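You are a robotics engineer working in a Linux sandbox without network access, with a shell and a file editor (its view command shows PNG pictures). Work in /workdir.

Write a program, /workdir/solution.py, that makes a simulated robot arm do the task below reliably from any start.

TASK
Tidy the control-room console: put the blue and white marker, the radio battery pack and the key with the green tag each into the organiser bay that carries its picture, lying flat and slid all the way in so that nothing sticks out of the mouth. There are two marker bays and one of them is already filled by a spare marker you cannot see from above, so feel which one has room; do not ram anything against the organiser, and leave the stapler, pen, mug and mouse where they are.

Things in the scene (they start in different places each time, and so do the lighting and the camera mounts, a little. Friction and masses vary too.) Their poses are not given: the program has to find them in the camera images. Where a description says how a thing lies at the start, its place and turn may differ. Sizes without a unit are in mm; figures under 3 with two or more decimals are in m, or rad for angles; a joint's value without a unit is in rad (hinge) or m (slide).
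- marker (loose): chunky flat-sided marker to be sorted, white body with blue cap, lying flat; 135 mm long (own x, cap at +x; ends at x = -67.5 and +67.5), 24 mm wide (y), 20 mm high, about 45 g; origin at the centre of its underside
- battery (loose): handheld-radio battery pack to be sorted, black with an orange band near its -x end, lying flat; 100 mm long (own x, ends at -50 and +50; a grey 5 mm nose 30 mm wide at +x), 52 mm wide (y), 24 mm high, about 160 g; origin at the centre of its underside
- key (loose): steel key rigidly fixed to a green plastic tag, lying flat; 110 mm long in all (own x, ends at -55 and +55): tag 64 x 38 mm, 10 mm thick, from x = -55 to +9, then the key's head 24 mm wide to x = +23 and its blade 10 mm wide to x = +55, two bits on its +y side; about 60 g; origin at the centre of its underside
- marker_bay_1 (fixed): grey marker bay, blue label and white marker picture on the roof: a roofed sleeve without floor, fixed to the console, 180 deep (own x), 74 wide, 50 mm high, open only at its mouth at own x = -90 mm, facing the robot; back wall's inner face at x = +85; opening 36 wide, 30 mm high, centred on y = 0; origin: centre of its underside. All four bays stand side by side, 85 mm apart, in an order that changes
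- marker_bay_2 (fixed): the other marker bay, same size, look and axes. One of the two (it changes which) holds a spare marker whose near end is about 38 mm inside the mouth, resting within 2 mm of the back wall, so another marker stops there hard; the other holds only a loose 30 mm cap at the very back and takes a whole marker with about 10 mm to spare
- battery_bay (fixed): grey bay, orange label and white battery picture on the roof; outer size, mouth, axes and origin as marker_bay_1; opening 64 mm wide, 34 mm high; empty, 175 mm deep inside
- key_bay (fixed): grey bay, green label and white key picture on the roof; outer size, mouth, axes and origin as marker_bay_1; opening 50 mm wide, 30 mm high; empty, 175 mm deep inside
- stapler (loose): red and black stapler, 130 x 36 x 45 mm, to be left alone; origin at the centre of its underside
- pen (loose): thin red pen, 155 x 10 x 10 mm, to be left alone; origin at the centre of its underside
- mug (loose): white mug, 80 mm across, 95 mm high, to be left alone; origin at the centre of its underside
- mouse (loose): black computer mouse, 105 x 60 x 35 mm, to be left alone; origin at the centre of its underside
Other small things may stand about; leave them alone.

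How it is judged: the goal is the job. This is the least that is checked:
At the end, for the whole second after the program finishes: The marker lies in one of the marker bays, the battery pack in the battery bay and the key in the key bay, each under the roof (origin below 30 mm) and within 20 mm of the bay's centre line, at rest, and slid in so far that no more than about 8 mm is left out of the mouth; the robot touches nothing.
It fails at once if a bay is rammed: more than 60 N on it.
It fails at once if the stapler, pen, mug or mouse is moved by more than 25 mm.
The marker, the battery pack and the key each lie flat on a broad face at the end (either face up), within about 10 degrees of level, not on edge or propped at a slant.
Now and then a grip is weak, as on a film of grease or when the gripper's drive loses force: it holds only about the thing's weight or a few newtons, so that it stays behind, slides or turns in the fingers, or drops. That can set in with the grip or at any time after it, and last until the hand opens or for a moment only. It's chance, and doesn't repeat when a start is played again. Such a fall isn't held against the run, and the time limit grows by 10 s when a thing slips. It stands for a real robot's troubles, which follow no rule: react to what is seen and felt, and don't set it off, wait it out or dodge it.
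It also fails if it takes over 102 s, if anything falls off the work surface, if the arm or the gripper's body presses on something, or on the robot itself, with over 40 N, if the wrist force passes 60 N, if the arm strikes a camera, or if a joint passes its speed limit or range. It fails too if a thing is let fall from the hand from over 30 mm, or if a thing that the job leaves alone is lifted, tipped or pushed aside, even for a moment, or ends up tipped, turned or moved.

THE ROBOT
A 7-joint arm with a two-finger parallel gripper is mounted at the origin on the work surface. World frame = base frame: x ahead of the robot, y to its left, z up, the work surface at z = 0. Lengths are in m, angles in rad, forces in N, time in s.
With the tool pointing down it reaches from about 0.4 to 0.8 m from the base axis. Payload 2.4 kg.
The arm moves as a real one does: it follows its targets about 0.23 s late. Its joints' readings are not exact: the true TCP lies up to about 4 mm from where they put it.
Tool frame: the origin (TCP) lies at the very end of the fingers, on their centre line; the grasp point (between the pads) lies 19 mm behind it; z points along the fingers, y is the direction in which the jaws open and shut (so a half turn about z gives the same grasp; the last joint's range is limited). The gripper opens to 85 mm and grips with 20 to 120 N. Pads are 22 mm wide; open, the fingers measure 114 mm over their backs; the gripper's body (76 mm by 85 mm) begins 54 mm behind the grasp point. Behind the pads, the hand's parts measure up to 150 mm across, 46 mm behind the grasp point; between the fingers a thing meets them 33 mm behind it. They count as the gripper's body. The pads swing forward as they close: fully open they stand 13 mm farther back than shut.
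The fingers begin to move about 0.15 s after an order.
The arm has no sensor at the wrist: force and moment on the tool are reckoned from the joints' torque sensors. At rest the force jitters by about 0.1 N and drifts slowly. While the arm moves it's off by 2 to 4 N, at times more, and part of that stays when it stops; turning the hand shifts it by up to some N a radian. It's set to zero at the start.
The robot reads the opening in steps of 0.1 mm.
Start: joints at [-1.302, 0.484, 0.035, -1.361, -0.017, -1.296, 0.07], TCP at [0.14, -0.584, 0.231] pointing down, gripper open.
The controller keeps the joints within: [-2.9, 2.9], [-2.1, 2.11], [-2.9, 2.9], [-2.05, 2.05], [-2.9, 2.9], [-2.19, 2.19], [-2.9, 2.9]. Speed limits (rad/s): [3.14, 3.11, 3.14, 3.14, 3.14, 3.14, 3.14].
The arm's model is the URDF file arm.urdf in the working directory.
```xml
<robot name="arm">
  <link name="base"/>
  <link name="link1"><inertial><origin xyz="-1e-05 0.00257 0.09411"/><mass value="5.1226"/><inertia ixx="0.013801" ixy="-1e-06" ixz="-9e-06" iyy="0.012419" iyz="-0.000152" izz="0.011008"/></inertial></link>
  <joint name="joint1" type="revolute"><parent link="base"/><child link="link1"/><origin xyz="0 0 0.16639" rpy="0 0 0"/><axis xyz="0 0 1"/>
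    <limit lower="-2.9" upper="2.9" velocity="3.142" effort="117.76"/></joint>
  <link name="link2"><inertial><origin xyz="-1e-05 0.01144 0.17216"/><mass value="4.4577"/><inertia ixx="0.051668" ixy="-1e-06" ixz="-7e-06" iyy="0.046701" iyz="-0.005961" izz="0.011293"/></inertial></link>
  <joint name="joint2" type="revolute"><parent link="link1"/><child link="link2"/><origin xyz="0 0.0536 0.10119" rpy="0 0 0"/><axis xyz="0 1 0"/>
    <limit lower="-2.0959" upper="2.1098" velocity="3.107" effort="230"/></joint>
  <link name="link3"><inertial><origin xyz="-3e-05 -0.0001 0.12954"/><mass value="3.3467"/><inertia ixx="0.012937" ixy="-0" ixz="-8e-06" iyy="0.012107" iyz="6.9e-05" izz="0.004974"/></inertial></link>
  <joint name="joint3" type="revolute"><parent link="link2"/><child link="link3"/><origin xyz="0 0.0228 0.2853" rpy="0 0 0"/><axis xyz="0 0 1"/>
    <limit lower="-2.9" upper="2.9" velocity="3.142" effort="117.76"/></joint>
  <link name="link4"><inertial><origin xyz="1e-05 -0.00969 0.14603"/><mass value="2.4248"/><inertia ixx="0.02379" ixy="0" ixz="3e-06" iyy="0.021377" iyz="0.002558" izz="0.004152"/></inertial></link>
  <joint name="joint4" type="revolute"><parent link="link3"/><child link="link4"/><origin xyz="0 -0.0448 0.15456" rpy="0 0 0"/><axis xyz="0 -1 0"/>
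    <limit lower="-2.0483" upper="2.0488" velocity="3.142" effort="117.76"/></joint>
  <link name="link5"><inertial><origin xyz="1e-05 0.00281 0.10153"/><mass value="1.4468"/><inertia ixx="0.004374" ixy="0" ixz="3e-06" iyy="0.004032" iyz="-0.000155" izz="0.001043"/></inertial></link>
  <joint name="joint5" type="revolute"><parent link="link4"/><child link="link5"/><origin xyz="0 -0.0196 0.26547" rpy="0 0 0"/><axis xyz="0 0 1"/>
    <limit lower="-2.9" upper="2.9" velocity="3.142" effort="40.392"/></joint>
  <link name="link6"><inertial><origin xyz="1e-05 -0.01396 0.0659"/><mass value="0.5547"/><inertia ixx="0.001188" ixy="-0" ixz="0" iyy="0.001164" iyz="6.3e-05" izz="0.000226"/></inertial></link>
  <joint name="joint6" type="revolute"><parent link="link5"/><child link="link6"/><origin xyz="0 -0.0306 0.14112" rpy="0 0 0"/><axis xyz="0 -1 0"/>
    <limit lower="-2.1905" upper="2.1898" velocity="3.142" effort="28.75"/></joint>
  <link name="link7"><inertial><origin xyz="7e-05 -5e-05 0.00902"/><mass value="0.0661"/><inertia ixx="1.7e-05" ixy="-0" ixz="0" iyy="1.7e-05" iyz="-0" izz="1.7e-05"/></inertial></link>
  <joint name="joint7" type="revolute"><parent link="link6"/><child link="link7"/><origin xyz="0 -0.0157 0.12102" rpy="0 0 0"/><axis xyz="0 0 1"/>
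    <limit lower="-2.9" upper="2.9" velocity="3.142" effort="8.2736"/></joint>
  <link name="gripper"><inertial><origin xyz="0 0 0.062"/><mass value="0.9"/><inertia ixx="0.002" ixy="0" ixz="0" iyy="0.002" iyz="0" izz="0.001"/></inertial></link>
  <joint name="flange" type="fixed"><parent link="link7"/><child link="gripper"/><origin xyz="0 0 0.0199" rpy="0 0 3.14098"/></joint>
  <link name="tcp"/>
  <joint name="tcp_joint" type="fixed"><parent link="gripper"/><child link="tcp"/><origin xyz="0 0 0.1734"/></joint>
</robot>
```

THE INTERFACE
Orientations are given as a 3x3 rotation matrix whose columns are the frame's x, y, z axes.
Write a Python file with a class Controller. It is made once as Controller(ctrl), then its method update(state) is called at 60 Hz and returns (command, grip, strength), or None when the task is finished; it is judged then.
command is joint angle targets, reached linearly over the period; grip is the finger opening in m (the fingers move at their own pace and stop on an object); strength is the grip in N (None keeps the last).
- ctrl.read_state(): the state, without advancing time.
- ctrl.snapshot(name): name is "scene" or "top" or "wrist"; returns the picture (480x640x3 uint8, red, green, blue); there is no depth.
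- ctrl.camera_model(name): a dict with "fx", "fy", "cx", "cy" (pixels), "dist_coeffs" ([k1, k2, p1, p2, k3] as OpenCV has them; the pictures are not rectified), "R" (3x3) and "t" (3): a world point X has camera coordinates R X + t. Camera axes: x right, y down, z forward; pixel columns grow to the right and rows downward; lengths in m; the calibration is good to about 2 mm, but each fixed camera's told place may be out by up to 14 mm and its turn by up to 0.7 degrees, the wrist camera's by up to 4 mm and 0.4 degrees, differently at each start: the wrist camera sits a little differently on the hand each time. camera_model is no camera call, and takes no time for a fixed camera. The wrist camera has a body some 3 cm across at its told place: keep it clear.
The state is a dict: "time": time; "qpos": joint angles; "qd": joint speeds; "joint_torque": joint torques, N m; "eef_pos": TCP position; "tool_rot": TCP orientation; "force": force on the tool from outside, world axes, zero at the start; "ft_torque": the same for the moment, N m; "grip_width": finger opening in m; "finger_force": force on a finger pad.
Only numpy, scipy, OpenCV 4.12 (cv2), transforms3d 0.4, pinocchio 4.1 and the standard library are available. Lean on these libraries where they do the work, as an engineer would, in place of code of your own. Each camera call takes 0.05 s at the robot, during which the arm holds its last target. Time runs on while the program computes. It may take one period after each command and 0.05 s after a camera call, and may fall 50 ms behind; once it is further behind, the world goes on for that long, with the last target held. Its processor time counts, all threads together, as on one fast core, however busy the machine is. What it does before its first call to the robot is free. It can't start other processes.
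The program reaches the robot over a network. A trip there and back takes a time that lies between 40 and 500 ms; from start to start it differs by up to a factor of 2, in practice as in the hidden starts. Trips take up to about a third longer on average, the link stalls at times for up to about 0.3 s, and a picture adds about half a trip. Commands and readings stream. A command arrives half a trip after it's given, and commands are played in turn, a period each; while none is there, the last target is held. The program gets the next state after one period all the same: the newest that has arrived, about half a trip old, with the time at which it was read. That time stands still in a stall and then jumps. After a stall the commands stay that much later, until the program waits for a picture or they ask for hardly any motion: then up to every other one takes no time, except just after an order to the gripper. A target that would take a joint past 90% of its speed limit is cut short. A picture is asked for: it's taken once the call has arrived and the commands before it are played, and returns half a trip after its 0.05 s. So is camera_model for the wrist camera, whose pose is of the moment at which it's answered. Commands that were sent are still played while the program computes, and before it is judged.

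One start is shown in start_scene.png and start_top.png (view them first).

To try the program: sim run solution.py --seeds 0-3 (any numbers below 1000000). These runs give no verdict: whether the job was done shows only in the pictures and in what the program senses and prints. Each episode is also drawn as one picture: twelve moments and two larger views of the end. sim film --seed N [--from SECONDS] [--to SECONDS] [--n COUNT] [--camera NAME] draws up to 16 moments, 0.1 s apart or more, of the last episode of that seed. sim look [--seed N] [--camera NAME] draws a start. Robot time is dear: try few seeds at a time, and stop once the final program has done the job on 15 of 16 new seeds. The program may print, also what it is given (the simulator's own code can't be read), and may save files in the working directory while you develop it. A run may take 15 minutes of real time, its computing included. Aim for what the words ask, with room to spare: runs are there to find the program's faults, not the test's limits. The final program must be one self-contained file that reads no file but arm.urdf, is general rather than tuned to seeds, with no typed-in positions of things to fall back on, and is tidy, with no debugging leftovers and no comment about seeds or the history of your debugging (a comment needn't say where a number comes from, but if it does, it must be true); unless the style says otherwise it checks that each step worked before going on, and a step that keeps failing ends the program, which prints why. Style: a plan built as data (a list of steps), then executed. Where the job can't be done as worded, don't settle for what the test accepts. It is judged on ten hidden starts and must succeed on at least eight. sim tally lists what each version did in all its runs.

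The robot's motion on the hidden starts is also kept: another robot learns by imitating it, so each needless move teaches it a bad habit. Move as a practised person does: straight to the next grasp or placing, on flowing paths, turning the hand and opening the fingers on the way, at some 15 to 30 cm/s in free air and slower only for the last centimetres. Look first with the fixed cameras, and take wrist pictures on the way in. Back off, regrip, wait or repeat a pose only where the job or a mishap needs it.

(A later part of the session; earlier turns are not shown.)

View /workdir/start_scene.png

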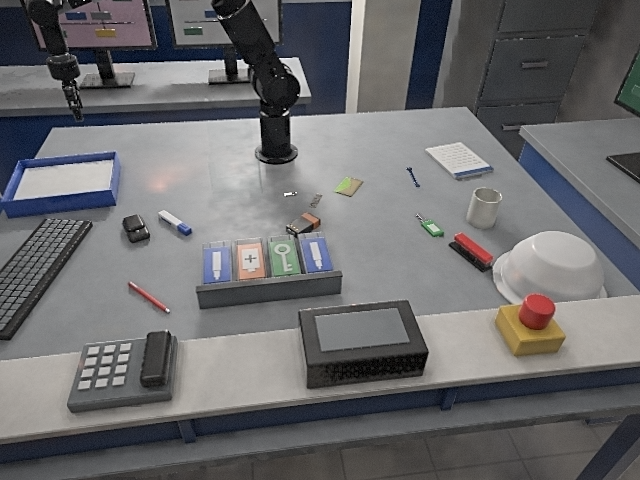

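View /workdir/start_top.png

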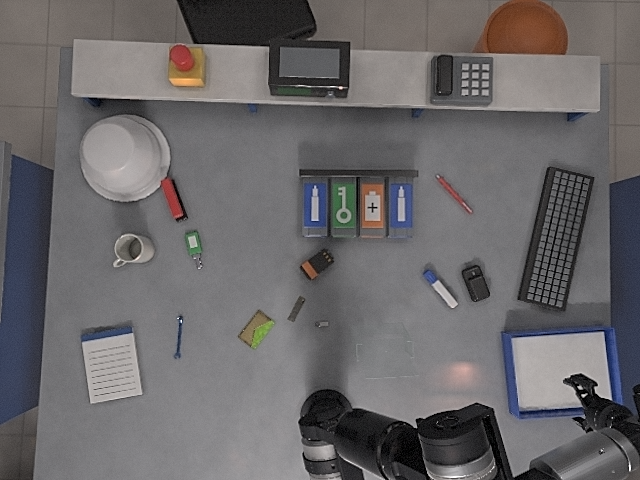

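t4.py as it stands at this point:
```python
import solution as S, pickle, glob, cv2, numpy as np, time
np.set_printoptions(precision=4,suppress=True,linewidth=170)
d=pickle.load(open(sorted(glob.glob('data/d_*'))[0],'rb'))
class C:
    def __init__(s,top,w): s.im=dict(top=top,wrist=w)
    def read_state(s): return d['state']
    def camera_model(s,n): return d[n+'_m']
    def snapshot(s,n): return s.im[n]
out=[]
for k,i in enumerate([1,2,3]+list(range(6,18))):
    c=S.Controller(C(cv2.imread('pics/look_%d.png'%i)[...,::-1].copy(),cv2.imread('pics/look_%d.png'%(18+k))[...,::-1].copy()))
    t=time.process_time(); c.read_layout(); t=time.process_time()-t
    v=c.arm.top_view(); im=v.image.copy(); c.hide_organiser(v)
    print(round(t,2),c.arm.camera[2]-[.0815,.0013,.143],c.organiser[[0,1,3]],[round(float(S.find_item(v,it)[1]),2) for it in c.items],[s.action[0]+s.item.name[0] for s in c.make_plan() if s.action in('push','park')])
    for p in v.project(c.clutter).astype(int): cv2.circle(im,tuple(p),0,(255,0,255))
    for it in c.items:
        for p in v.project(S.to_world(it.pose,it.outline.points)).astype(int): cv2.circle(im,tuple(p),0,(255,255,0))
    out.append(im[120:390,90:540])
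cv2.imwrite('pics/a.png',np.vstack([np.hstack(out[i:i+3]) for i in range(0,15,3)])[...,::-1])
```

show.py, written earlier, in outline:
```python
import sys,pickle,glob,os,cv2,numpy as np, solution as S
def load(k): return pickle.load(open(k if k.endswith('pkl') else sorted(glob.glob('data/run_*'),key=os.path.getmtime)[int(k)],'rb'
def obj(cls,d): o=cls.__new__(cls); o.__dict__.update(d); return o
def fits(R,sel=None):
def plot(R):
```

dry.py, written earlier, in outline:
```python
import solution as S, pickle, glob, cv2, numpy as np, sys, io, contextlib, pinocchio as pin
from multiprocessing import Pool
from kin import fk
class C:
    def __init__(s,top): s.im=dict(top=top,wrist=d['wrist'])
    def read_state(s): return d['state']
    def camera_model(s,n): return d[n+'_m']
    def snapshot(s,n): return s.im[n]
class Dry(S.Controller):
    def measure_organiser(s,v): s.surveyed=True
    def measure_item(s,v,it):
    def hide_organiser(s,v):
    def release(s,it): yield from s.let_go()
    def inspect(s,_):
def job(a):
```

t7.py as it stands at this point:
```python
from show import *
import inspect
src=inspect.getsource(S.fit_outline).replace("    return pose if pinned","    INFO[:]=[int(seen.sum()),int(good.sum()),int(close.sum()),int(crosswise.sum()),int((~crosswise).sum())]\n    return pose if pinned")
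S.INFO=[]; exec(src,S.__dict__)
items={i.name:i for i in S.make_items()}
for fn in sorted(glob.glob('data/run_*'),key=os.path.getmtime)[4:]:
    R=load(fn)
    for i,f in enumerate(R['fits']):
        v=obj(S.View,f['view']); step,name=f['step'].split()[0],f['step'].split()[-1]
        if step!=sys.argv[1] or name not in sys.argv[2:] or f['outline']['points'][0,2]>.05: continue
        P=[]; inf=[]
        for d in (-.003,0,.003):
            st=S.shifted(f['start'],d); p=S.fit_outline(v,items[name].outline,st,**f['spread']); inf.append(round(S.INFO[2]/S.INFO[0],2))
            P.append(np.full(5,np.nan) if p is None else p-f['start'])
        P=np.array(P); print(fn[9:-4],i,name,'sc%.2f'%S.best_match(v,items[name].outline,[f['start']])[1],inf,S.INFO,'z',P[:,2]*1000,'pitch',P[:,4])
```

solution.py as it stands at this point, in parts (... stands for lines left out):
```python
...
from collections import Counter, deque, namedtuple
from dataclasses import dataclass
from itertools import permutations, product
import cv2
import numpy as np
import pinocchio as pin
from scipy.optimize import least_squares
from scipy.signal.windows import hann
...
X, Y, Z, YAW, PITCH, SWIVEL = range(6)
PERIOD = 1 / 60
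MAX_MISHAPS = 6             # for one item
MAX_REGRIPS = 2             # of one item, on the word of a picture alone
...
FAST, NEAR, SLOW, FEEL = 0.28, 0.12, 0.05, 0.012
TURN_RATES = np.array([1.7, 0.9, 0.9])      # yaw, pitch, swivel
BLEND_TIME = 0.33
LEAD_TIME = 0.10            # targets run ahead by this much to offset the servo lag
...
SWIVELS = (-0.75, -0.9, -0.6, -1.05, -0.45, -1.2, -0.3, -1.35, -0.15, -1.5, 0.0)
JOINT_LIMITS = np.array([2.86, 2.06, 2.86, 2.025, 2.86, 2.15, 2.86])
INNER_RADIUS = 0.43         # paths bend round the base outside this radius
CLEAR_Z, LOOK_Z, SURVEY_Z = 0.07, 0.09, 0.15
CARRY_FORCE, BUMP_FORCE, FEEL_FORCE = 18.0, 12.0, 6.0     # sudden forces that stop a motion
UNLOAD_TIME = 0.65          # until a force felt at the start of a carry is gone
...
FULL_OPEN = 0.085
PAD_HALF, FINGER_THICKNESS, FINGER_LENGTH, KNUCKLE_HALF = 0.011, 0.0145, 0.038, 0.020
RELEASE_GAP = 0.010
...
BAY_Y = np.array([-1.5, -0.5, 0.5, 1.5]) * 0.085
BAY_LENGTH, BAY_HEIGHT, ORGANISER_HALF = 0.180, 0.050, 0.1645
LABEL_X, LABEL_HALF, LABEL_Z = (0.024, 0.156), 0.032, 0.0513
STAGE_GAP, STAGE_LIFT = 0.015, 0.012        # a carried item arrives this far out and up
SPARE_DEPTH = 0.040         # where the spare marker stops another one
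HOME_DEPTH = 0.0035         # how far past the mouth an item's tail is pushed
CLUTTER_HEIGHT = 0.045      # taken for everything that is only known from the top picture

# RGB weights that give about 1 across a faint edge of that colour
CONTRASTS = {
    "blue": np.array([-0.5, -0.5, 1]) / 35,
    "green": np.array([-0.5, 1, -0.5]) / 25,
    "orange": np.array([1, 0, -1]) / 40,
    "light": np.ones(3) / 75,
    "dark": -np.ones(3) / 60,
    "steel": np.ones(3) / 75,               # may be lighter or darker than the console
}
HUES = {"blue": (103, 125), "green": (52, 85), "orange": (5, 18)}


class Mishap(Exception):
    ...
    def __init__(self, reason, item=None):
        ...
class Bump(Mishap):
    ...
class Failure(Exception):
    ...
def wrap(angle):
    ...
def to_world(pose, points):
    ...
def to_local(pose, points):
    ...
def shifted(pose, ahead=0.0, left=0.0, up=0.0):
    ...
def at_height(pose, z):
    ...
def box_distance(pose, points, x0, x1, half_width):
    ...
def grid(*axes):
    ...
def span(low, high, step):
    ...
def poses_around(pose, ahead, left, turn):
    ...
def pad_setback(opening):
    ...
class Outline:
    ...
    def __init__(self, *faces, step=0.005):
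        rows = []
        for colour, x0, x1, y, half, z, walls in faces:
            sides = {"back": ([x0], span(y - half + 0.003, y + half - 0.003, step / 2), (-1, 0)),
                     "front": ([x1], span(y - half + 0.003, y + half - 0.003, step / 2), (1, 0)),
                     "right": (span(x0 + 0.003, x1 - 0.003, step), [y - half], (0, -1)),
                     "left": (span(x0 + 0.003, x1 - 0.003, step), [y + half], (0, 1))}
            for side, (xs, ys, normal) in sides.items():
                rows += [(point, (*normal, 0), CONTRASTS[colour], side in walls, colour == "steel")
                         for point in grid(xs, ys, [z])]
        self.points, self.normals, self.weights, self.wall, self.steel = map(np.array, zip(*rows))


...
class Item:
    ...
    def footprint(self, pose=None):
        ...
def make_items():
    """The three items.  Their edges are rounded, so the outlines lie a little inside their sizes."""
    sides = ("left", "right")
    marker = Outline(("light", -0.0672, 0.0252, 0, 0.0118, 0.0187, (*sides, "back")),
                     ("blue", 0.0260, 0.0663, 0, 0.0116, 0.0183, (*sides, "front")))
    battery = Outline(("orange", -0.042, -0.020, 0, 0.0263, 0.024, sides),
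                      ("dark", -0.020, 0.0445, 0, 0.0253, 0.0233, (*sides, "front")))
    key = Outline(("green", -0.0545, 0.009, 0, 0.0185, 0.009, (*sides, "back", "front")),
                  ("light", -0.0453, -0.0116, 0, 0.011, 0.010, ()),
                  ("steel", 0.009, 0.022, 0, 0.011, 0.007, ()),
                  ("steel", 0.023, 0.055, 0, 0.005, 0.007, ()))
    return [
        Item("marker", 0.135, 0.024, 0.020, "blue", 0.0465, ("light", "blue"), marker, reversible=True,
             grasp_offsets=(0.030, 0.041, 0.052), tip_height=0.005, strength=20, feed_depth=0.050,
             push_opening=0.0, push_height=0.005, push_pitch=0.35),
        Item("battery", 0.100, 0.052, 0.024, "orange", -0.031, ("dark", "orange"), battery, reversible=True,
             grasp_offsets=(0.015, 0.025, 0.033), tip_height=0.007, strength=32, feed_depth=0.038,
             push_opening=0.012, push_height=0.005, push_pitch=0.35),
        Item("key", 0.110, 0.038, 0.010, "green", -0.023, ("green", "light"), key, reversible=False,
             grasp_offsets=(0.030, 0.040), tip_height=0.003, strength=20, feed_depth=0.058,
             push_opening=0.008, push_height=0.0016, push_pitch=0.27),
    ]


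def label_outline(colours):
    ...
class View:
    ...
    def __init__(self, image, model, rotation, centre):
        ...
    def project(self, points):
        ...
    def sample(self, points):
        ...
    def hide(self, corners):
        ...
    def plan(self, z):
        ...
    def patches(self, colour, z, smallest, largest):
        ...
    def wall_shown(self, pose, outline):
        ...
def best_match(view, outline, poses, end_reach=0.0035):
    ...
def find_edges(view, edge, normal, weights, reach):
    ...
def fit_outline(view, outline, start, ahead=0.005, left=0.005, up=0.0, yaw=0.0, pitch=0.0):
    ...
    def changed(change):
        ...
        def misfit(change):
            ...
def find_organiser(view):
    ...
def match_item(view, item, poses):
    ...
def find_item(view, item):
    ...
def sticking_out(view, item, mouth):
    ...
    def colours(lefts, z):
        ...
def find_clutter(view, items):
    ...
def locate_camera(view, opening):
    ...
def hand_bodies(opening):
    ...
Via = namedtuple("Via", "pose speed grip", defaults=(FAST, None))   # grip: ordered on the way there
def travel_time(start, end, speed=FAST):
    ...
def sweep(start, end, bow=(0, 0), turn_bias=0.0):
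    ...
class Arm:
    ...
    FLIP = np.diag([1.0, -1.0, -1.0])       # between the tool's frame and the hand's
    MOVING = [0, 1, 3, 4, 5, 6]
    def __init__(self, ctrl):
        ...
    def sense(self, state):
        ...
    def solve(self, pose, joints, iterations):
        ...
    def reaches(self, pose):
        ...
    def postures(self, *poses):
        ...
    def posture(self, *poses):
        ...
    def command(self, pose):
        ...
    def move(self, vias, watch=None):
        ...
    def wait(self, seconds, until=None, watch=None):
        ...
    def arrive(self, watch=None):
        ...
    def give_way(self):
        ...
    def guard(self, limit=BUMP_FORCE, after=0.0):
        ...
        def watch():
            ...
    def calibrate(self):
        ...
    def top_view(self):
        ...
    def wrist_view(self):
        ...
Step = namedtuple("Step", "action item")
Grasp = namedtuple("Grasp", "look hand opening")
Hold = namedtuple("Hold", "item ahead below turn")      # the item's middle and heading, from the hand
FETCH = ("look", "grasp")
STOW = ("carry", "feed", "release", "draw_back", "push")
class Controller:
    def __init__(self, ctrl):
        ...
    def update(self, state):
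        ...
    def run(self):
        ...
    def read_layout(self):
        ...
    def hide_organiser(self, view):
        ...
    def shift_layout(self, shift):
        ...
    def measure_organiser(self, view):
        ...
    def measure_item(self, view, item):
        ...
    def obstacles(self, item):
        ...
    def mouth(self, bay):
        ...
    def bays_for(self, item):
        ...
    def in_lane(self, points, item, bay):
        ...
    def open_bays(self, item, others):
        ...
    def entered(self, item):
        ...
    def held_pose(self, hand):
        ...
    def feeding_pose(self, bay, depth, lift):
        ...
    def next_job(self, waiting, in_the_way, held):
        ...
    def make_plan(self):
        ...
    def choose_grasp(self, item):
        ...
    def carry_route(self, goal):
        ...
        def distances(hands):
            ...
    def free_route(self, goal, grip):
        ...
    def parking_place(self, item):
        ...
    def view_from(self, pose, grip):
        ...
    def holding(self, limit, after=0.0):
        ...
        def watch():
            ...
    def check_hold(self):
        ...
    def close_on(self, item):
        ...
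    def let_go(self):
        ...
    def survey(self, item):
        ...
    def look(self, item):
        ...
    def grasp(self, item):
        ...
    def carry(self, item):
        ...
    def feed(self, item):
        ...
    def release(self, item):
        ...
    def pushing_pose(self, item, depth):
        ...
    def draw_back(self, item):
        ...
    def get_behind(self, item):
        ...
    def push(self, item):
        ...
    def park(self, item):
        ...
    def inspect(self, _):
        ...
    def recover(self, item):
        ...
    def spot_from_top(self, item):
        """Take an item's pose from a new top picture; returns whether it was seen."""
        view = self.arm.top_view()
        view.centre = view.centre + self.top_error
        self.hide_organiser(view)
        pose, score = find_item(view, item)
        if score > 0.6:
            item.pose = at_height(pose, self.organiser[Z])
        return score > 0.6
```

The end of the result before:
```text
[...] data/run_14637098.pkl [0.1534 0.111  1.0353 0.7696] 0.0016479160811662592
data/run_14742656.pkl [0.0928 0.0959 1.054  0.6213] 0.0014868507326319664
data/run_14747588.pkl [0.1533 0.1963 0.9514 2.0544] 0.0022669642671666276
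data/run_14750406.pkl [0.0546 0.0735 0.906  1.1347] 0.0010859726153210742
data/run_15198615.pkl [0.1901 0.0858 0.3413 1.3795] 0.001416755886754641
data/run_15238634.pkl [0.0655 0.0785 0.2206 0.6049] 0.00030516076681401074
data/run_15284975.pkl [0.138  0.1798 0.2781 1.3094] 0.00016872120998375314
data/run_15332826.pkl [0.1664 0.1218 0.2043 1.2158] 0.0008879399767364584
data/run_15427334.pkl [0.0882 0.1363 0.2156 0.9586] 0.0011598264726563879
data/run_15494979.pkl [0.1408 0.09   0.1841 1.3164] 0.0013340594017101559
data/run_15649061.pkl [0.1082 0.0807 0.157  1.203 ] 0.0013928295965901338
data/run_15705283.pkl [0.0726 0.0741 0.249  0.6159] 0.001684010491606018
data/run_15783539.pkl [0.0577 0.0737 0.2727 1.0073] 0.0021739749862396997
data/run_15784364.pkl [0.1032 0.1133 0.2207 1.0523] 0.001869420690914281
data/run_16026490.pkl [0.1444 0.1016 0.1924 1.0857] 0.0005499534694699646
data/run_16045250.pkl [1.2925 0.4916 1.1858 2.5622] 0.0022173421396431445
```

```bash
cd /workdir; awk 'length>120' solution.py; OMP_NUM_THREADS=1 python3 dry.py > dry.txt; grep -c 'ok;$' dry.txt; grep -o "sc\[[^]]*" dry.txt | tr -d 'sc[,' | awk '{for(i=1;i<4;i++) if(!m[i]||$i<m[i])m[i]=$i}END{print m[1],m[2],m[3]}'; sort -t'(' -k2 -n dry.txt | head -3; python3 t4.py | cut -c1-200 | tail -3; sim run solution.py --seeds 1005; sim run solution.py --seeds 1007; sim run solution.py --seeds 2000-2003
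```

```text
80
0.79 0.69 0.63
160/0 t30 sc[0.87, 0.82, 0.77] err0.005 qd2.3 lim0.000 z0.062 room(0.003, 'graspbattery') [] ok;
133/1 t28 sc[0.93, 0.94, 0.67] err0.004 qd1.9 lim0.000 z0.012 room(0.0043, 'graspbattery') [] ok;
173/1 t35 sc[0.94, 0.69, 0.75] err0.004 qd1.9 lim0.010 z0.012 room(0.0048, 'graspbattery') [] F;ok;
0.41 [-0.0008 -0.0009 -0.0024] [ 0.5427  0.089  -0.12  ] [0.86, 0.9, 0.75] ['pb', 'pk', 'pm']
0.27 [-0.0039 -0.0003  0.0001] [0.6357 0.0512 0.06  ] [0.94, 0.91, 0.81] ['pk', 'pm', 'pb']
0.37 [ 0.002  -0.0019 -0.0015] [ 0.6301 -0.0081 -0.18  ] [0.94, 0.91, 0.74] ['pb', 'pm', 'pk']
seed 1005: ran (42.29 s, 0.35 s of it while the program computed)
  peaks (forces smoothed over 0.04 s; joint_speed as a share of its limit): {'wrist_N': 11.13, 'joint_speed': 0.5}
  printed:
    feed marker: this bay is taken
    release battery: it does not lie where it was let go
    All three items are in their bays.
seed 1005 drawn, picture: /workdir/pics/film_29_1005.png
1 run
seed 1007: ran (42.28 s, 0.42 s of it while the program computed)
  peaks (forces smoothed over 0.04 s; joint_speed as a share of its limit): {'wrist_N': 12.22, 'joint_speed': 0.57}
  printed:
    feed marker: this bay is taken
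    All three items are in their bays.
seed 1007 drawn, picture: /workdir/pics/film_30_1007.png
1 run
seed 2000: ran (36.48 s, 0.4 s of it while the program computed)
  peaks (forces smoothed over 0.04 s; joint_speed as a share of its limit): {'wrist_N': 6.77, 'joint_speed': 0.58}
  printed:
    All three items are in their bays.
seed 2001: ran (35.02 s, 0.44 s of it while the program computed)
  peaks (forces smoothed over 0.04 s; joint_speed as a share of its limit): {'wrist_N': 8.51, 'joint_speed': 0.43}
  printed:
    All three items are in their bays.
seed 2002: ran (41.09 s, 0.32 s of it while the program computed)
  peaks (forces smoothed over 0.04 s; joint_speed as a share of its limit): {'wrist_N': 8.6, 'joint_speed': 0.46}
  printed:
    carry marker: it has moved in the fingers
    All three items are in their bays.
seed 2003: ran (40.62 s, 0.38 s of it while the program computed)
  peaks (forces smoothed over 0.04 s; joint_speed as a share of its limit): {'wrist_N': 11.23, 'joint_speed': 0.53}
  printed:
    feed marker: this bay is taken
    All three items are in their bays.
seed 2000 drawn, picture: /workdir/pics/film_34_2000.png
seed 2001 drawn, picture: /workdir/pics/film_34_2001.png
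seed 2002 drawn, picture: /workdir/pics/film_34_2002.png
seed 2003 drawn, picture: /workdir/pics/film_34_2003.png
4 run
```

```bash
cd /workdir; python3 mkdev.py; sim run dev.py --seeds 1005; python3 - <<'E'
from show import *
R=load('-1'); R['fits']=[f for r in (R,load('data/run_15705283.pkl'),load('data/run_15783539.pkl')) for f in r['fits'] if f['step']=='release battery']; fits(R)
E
```

View /workdir/pics/a.png

```text
seed 1005: ran (40.71 s, 0.32 s of it while the program computed)
  peaks (forces smoothed over 0.04 s; joint_speed as a share of its limit): {'wrist_N': 11.44, 'joint_speed': 0.5}
  printed:
      org [0.5918 0.0724 0.002  0.0445 0.    ] ('orange', 'green', 'blue', 'blue') cam [0.0782 0.0016 0.1403]
    feed marker: this bay is taken
      depth marker 3 53.3 org [0.5894 0.0726 0.0011 0.0447]
      depth battery 0 37.9 org [0.5902 0.0718 0.0007 0.0445]
      depth key 1 58.2 org [0.5899 0.072  0.0005 0.0439]
    All three items are in their bays.
    0.0 survey marker | 4.3 look marker | 4.3 grasp marker | 6.2 carry marker | 7.1 feed marker | 8.9 recover marker | 8.9 carry marker | 10.4 feed marker | 12.9 release marker | 13.5 draw_back marker | 14.4 push marker | 16.0 look battery | 18.1 grasp battery | 19.6 carry battery | 22.0 feed battery | 23.3 release battery | 23.8 draw_back battery | 24.7 push battery | 26.2 look key | 29.2 grasp key | 30.7 carry key | 33.4 feed key | 35.0 release key | 35.6 draw_back key | 36.4 push key | 37.7 inspect 
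    data/run_16366604.pkl
seed 1005 drawn, picture: /workdir/pics/film_35_1005.png
1 run
0 release battery 23.6 [0.5894 0.0726 0.0011 0.0447 0.    ] [ 0.0008 -0.0008 -0.0004 -0.0003  0.    ]
1 release battery 23.6 [ 0.5851 -0.0553  0.0007  3.1864  0.    ] [-0.0015 -0.0001  0.      0.      0.    ]
2 release battery 12.1 [ 0.5925  0.0364  0.0018 -0.0809  0.    ] [ 0.0001 -0.0001 -0.0018 -0.0037  0.    ]
3 release battery 12.1 [ 0.5766 -0.0051 -0.      3.0607  0.    ] [ 0.0015 -0.0001  0.      0.      0.    ]
4 release battery 9.4 [ 0.6348 -0.0042  0.0023 -0.1357  0.    ] [-0.0008 -0.0005 -0.0023  0.0025  0.    ]
5 release battery 9.4 [ 0.6162 -0.045   0.      3.0053  0.    ] [ 0.0011 -0.0001  0.      0.      0.    ]
```

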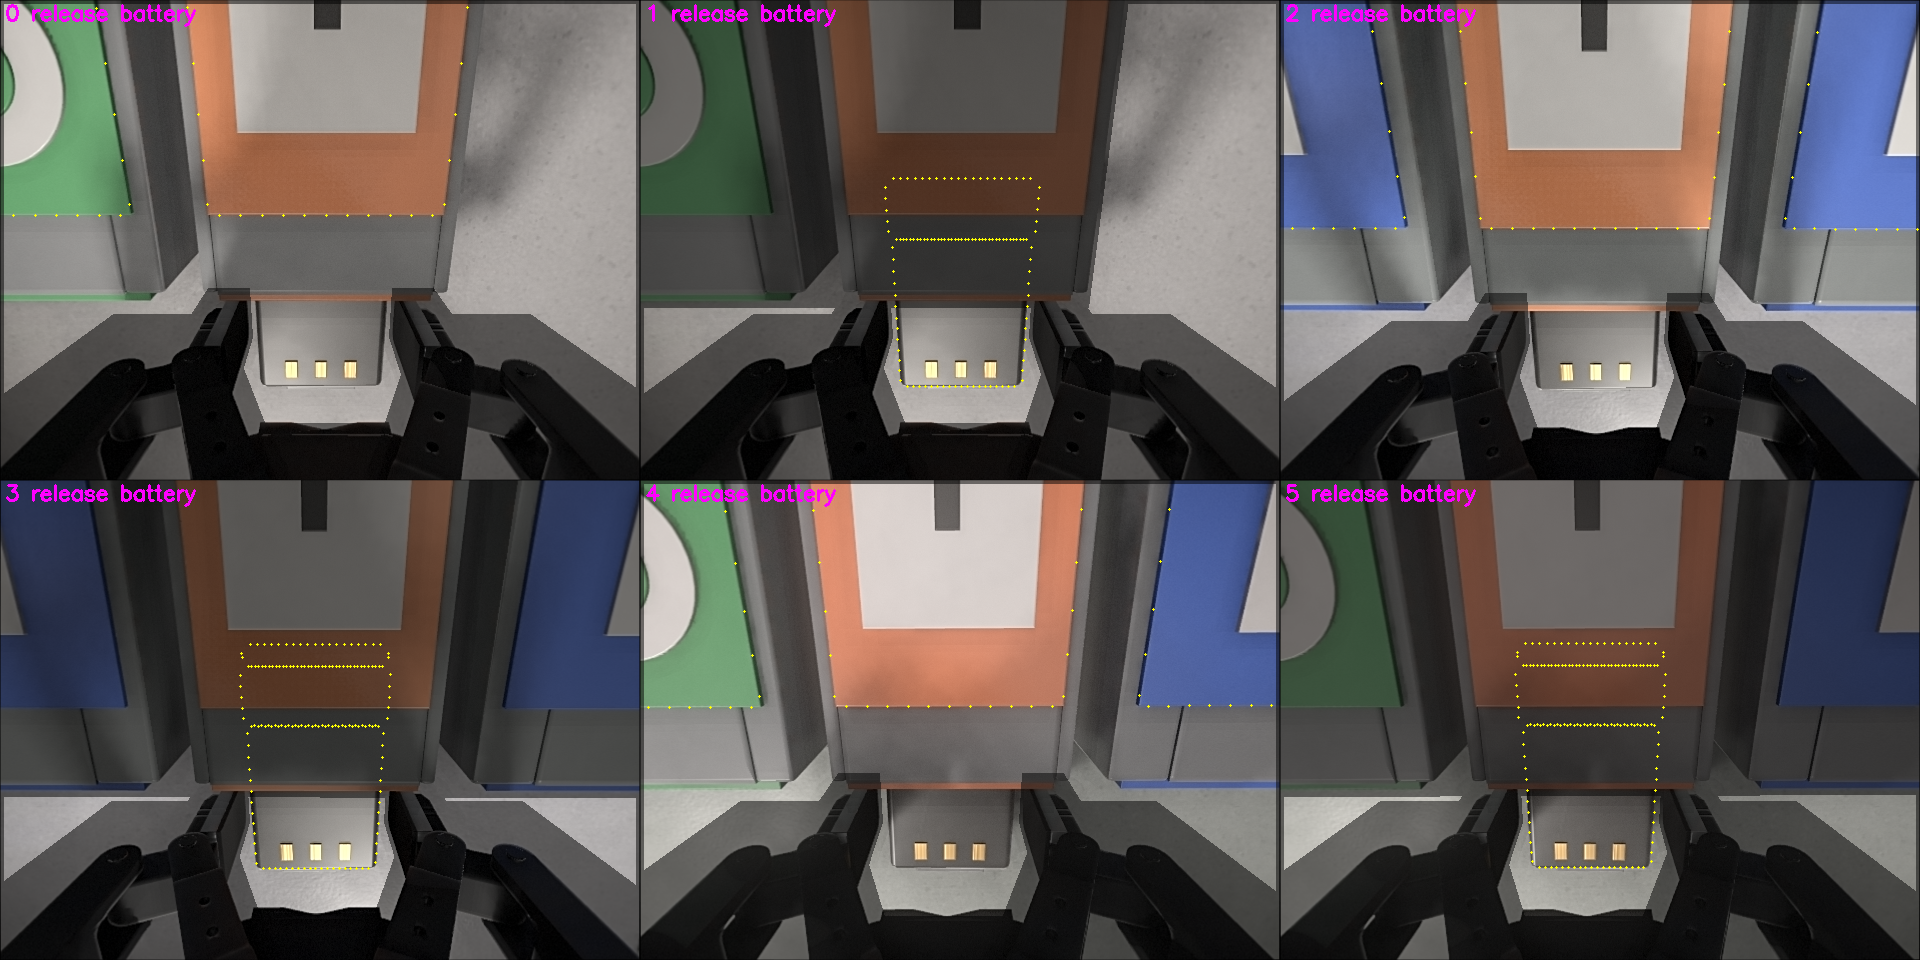

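```bash
cd /workdir; python3 - <<'E'
s=open('solution.py').read()
def rep(a,b):
    global s
    assert a in s,a
    s=s.replace(a,b)
i=s.index('            sides = {"back"'); j=s.index('            for side, (xs, ys, normal)')
s=s[:i]+'''            inner = max(half - 0.003, 0.001)
            across, along = span(y - inner, y + inner, step / 2), span(x0 + 0.003, x1 - 0.003, step)
            sides = {"back": ([x0], across, (-1, 0)), "front": ([x1], across, (1, 0)),
                     "right": (along, [y - half], (0, -1)), "left": (along, [y + half], (0, 1))}
'''+s[j:]
rep('''(*sides, "front")))
    key =''','''(*sides, "front")),
                      *(("gold", 0.031, 0.039, y, 0.0026, 0.024, ()) for y in (-0.012, 0, 0.012)))
    key =''')
rep('''    "light": np.ones''','''    "gold": np.array([0.5, 0.5, -1]) / 20,
    "light": np.ones''')
open('solution.py','w').write(s)
E
python3 t7.py release battery | cut -c1-75; python3 t7.py carry battery; python3 t7.py look battery | cut -c1-70; python3 - <<'E'
from show import *
it=S.make_items()[1]
for fn in sorted(glob.glob('data/run_*'),key=os.path.getmtime)[4:]:
  for f in load(fn)['fits']:
    if f['step']=='release battery' and f['outline']['points'][0,2]<.05:
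        v=obj(S.View,f['view']); r=[]
        for d in (-.008,-.004,-.001,.002,.005):
            st=S.best_match(v,it.outline,S.poses_around(S.shifted(f['r'],d),.012,0,0))[0]; p=S.fit_outline(v,it.outline,st,left=0); r.append(None if p is None else round(float(p[0]-f['r'][0])*1000,1))
        print(r)
E
OMP_NUM_THREADS=1 python3 dry.py > dry.txt; grep -c 'ok;$' dry.txt; grep -o "sc\[[^]]*" dry.txt | tr -d 'sc[,' | awk '{for(i=1;i<4;i++) if(!m[i]||$i<m[i])m[i]=$i}END{print m[1],m[2],m[3]}'
```

```text
15198615 4 battery sc0.62 [0.98, 0.98, 0.98] [51, 50, 50, 31, 19] z [0. 0. 
15238634 8 battery sc0.67 [1.0, 1.0, 1.0] [65, 65, 65, 59, 6] z [0. 0. 0.] 
15284975 9 battery sc0.56 [0.94, 0.94, 0.92] [51, 49, 47, 29, 18] z [0. 0. 
15332826 5 battery sc0.61 [0.94, 0.94, 0.94] [51, 51, 48, 31, 17] z [0. 0. 
15427334 16 battery sc0.68 [0.95, 0.95, 0.94] [65, 65, 61, 55, 6] z [0. 0. 
15494979 12 battery sc0.62 [1.0, 1.0, 1.0] [51, 51, 51, 31, 20] z [0. 0. 0.
15649061 15 battery sc0.62 [1.0, 1.0, 1.0] [51, 51, 51, 31, 20] z [0. 0. 0.
15705283 6 battery sc0.52 [0.8, 0.8, 0.8] [51, 41, 41, 21, 20] z [0. 0. 0.]
15783539 4 battery sc0.62 [0.92, 0.92, 0.92] [51, 47, 47, 31, 16] z [0. 0. 
15784364 13 battery sc0.67 [0.88, 0.9, 0.9] [67, 67, 60, 52, 8] z [0. 0. 0.
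16026490 15 battery sc0.68 [0.89, 0.88, 0.89] [65, 65, 58, 52, 6] z [0. 0. 
16366604 9 battery sc0.52 [0.88, 0.88, 0.88] [51, 45, 45, 25, 20] z [0. 0. 
15198615 2 battery sc0.88 [0.99, 0.99, 1.0] [117, 117, 117, 89, 28] z [-1.2637 -1.242  -1.305 ] pitch [-0.0326 -0.033  -0.0323]
15238634 6 battery sc0.80 [1.0, 1.0, 1.0] [93, 93, 93, 65, 28] z [-2.2515 -2.2281 -2.1978] pitch [-0.0053 -0.0039 -0.005 ]
15284975 7 battery sc0.87 [0.95, 0.95, 0.95] [117, 111, 111, 83, 28] z [-1.254  -1.2661 -1.2717] pitch [-0.027  -0.0262 -0.0267]
15332826 3 battery sc0.89 [0.99, 0.99, 0.99] [117, 117, 116, 89, 27] z [-0.5643 -0.5743 -0.6111] pitch [-0.0347 -0.0344 -0.0343]
15427334 12 battery sc0.20 [0.99, 0.99, 0.99] [117, 117, 116, 89, 27] z [nan nan nan] pitch [nan nan nan]
15427334 14 battery sc0.86 [0.99, 0.98, 0.99] [94, 94, 93, 65, 28] z [-0.7939 -0.7364 -0.7605] pitch [0.0154 0.0152 0.0155]
15494979 8 battery sc0.89 [1.0, 1.0, 0.99] [118, 117, 117, 90, 27] z [-0.2058 -0.2418 -0.2377] pitch [-0.029  -0.0288 -0.0287]
15494979 10 battery sc0.89 [0.99, 0.99, 0.99] [118, 117, 117, 90, 27] z [ 0.0137 -0.0736 -0.0994] pitch [-0.0339 -0.0331 -0.0324]
15649061 11 battery sc0.89 [0.99, 0.99, 0.99] [118, 117, 117, 90, 27] z [-0.1121 -0.1072 -0.1424] pitch [-0.0285 -0.0286 -0.028 ]
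15649061 13 battery sc0.88 [0.99, 0.99, 0.99] [118, 117, 117, 90, 27] z [0.1686 0.1162 0.1295] pitch [-0.0336 -0.0331 -0.0333]
15705283 2 battery sc0.47 [0.88, 0.86, 0.69] [110, 77, 76, 59, 17] z [-11.8871 -12.129  -11.7662] pitch [-0.0341 -0.0308  0.0064]
15705283 4 battery sc0.82 [0.91, 0.92, 0.89] [118, 106, 105, 78, 27] z [-1.3649 -1.378  -1.4153] pitch [-0.015  -0.0127 -0.0166]
15783539 2 battery sc0.90 [1.0, 1.0, 1.0] [118, 118, 118, 90, 28] z [-2.0662 -2.1038 -2.1369] pitch [-0.0313 -0.0306 -0.0304]
15784364 11 battery sc0.81 [0.93, 0.94, 0.91] [95, 95, 86, 58, 28] z [-1.7648 -1.7706 -1.6821] pitch [0.0064 0.0067 0.007 ]
16026490 13 battery sc0.79 [0.84, 0.81, 0.84] [94, 86, 79, 59, 20] z [-1.4552 -1.3604 -1.2909] pitch [0.0032 0.0059 0.0059]
16366604 7 battery sc0.83 [1.0, 1.0, 1.0] [118, 118, 118, 90, 28] z [-1.029  -1.0975 -1.08  ] pitch [-0.0374 -0.0364 -0.036 ]
15238634 5 battery sc0.88 [0.91, 0.91, 0.91] [138, 136, 125, 88, 37] z
15284975 6 battery sc0.94 [0.98, 0.98, 0.97] [138, 138, 134, 88, 46] z
15332826 2 battery sc0.92 [0.98, 0.96, 0.97] [138, 137, 134, 90, 44] z
15427334 11 battery sc0.94 [1.0, 1.0, 1.0] [138, 138, 138, 90, 48] z [
15494979 7 battery sc0.86 [0.95, 0.93, 0.93] [138, 132, 129, 86, 43] z
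15649061 10 battery sc0.87 [0.95, 0.96, 0.96] [138, 134, 132, 87, 45] 
15784364 10 battery sc0.96 [0.99, 0.99, 0.98] [138, 135, 135, 90, 45] 
16026490 12 battery sc0.82 [0.86, 0.84, 0.84] [138, 126, 116, 86, 30] 
16366604 6 battery sc0.95 [0.87, 0.88, 0.88] [138, 138, 121, 73, 48] z
[None, None, None, None, None]
[None, None, None, None, None]
[None, None, None, None, None]
[None, None, None, None, None]
[0.0, 0.0, 0.0, 0.0, 0.0]
[-0.4, -0.4, -0.4, -0.4, -0.4]
[-0.3, -0.3, -0.3, -0.3, -0.3]
[-0.3, -0.3, -0.3, -0.3, -0.3]
[-0.3, -0.3, -0.3, -0.3, -0.3]
[0.0, 0.0, 0.0, 0.0, 0.0]
[-0.0, -0.0, -0.0, -0.0, -0.0]
[-0.4, -0.4, -0.4, -0.4, -0.4]
80
0.79 0.59 0.63
```

```bash
cd /workdir; cat > t9.py <<'E'
import dry, cv2, numpy as np, solution as S
from multiprocessing import Pool
def f(i):
    c=S.Controller(dry.C(cv2.imread('pics/look_%d.png'%i)[...,::-1].copy())); c.read_layout(); v=c.arm.top_view(); c.hide_organiser(v); o=[]
    for it in c.items:
        a=S.find_item(v,it)[1]; v2=c.arm.top_view(); c.hide_organiser(v2); v2.hide(it.footprint()); v2.clear=cv2.erode(v2.clear,np.ones((9,9),np.uint8))
        rev=S.best_match(v,it.outline,S.poses_around(S.shifted(it.pose+[0,0,0,np.pi,0],-2*it.colour_x),.006,.006,.1))[1]
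        o+=[a,S.find_item(v2,it)[1],a-rev]
    return o
A=np.array(Pool(4).map(f,list(range(34,114))+list(range(6,18)))); print(A.min(0),A.max(0),(A[:,0::3]-A[:,1::3]).min(0),sep='\n')
E
OMP_NUM_THREADS=1 python3 t9.py
```

```text
[0.787 0.    0.37  0.587 0.    0.103 0.627 0.    0.143]
[0.961 0.463 0.621 0.837 0.326 0.319 0.82  0.    0.353]
[0.385 0.452 0.627]
```

```bash
cd /workdir; sed -i 's/if score > 0.6:/if score > 0.55:/; s/return score > 0.6$/return score > 0.55/' solution.py; grep -n "0.55" solution.py; for r in 3000-3003 3004-3007; do sim run solution.py --seeds $r | grep -v drawn; done
```

```text
144:    return 0.0572 - np.sqrt(0.0575 ** 2 - (opening / 2 - 0.0055) ** 2)
343:    return pose if pinned and close.sum() > 0.55 * seen.sum() else None
400:    mask = seen & ((brightness < 0.55) | (brightness > 1.4) | (np.ptp(rgb - ground, axis=2) > 35))
1128:        if score > 0.55:
1130:        return score > 0.55
seed 3000: ran (39.93 s, 0.39 s of it while the program computed)
  peaks (forces smoothed over 0.04 s; joint_speed as a share of its limit): {'wrist_N': 12.75, 'joint_speed': 0.61}
  printed:
    feed marker: this bay is taken
    All three items are in their bays.
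seed 3001: ran (39.39 s, 0.48 s of it while the program computed)
  peaks (forces smoothed over 0.04 s; joint_speed as a share of its limit): {'wrist_N': 12.23, 'joint_speed': 0.63}
  printed:
    feed marker: this bay is taken
    All three items are in their bays.
seed 3002: ran (43.14 s, 0.42 s of it while the program computed)
  peaks (forces smoothed over 0.04 s; joint_speed as a share of its limit): {'wrist_N': 11.18, 'joint_speed': 0.69}
  printed:
    carry key: it slipped out of the fingers
    feed marker: this bay is taken
    All three items are in their bays.
seed 3003: ran (36.23 s, 0.49 s of it while the program computed)
  peaks (forces smoothed over 0.04 s; joint_speed as a share of its limit): {'wrist_N': 8.5, 'joint_speed': 0.54}
  printed:
    All three items are in their bays.
4 run
seed 3004: ran (36.02 s, 0.48 s of it while the program computed)
  peaks (forces smoothed over 0.04 s; joint_speed as a share of its limit): {'wrist_N': 9.72, 'joint_speed': 0.63}
  printed:
    All three items are in their bays.
seed 3005: ran (37.76 s, 0.51 s of it while the program computed)
  peaks (forces smoothed over 0.04 s; joint_speed as a share of its limit): {'wrist_N': 11.85, 'joint_speed': 0.69}
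  printed:
    feed marker: this bay is taken
    All three items are in their bays.
seed 3006: ran (41.71 s, 0.42 s of it while the program computed)
  peaks (forces smoothed over 0.04 s; joint_speed as a share of its limit): {'wrist_N': 8.77, 'joint_speed': 0.53}
  printed:
    carry marker: it has moved in the fingers
    carry marker: it has moved in the fingers
    All three items are in their bays.
seed 3007: ran (40.45 s, 0.38 s of it while the program computed)
  peaks (forces smoothed over 0.04 s; joint_speed as a share of its limit): {'wrist_N': 11.29, 'joint_speed': 0.53}
  printed:
    feed marker: this bay is taken
    All three items are in their bays.
4 run
```

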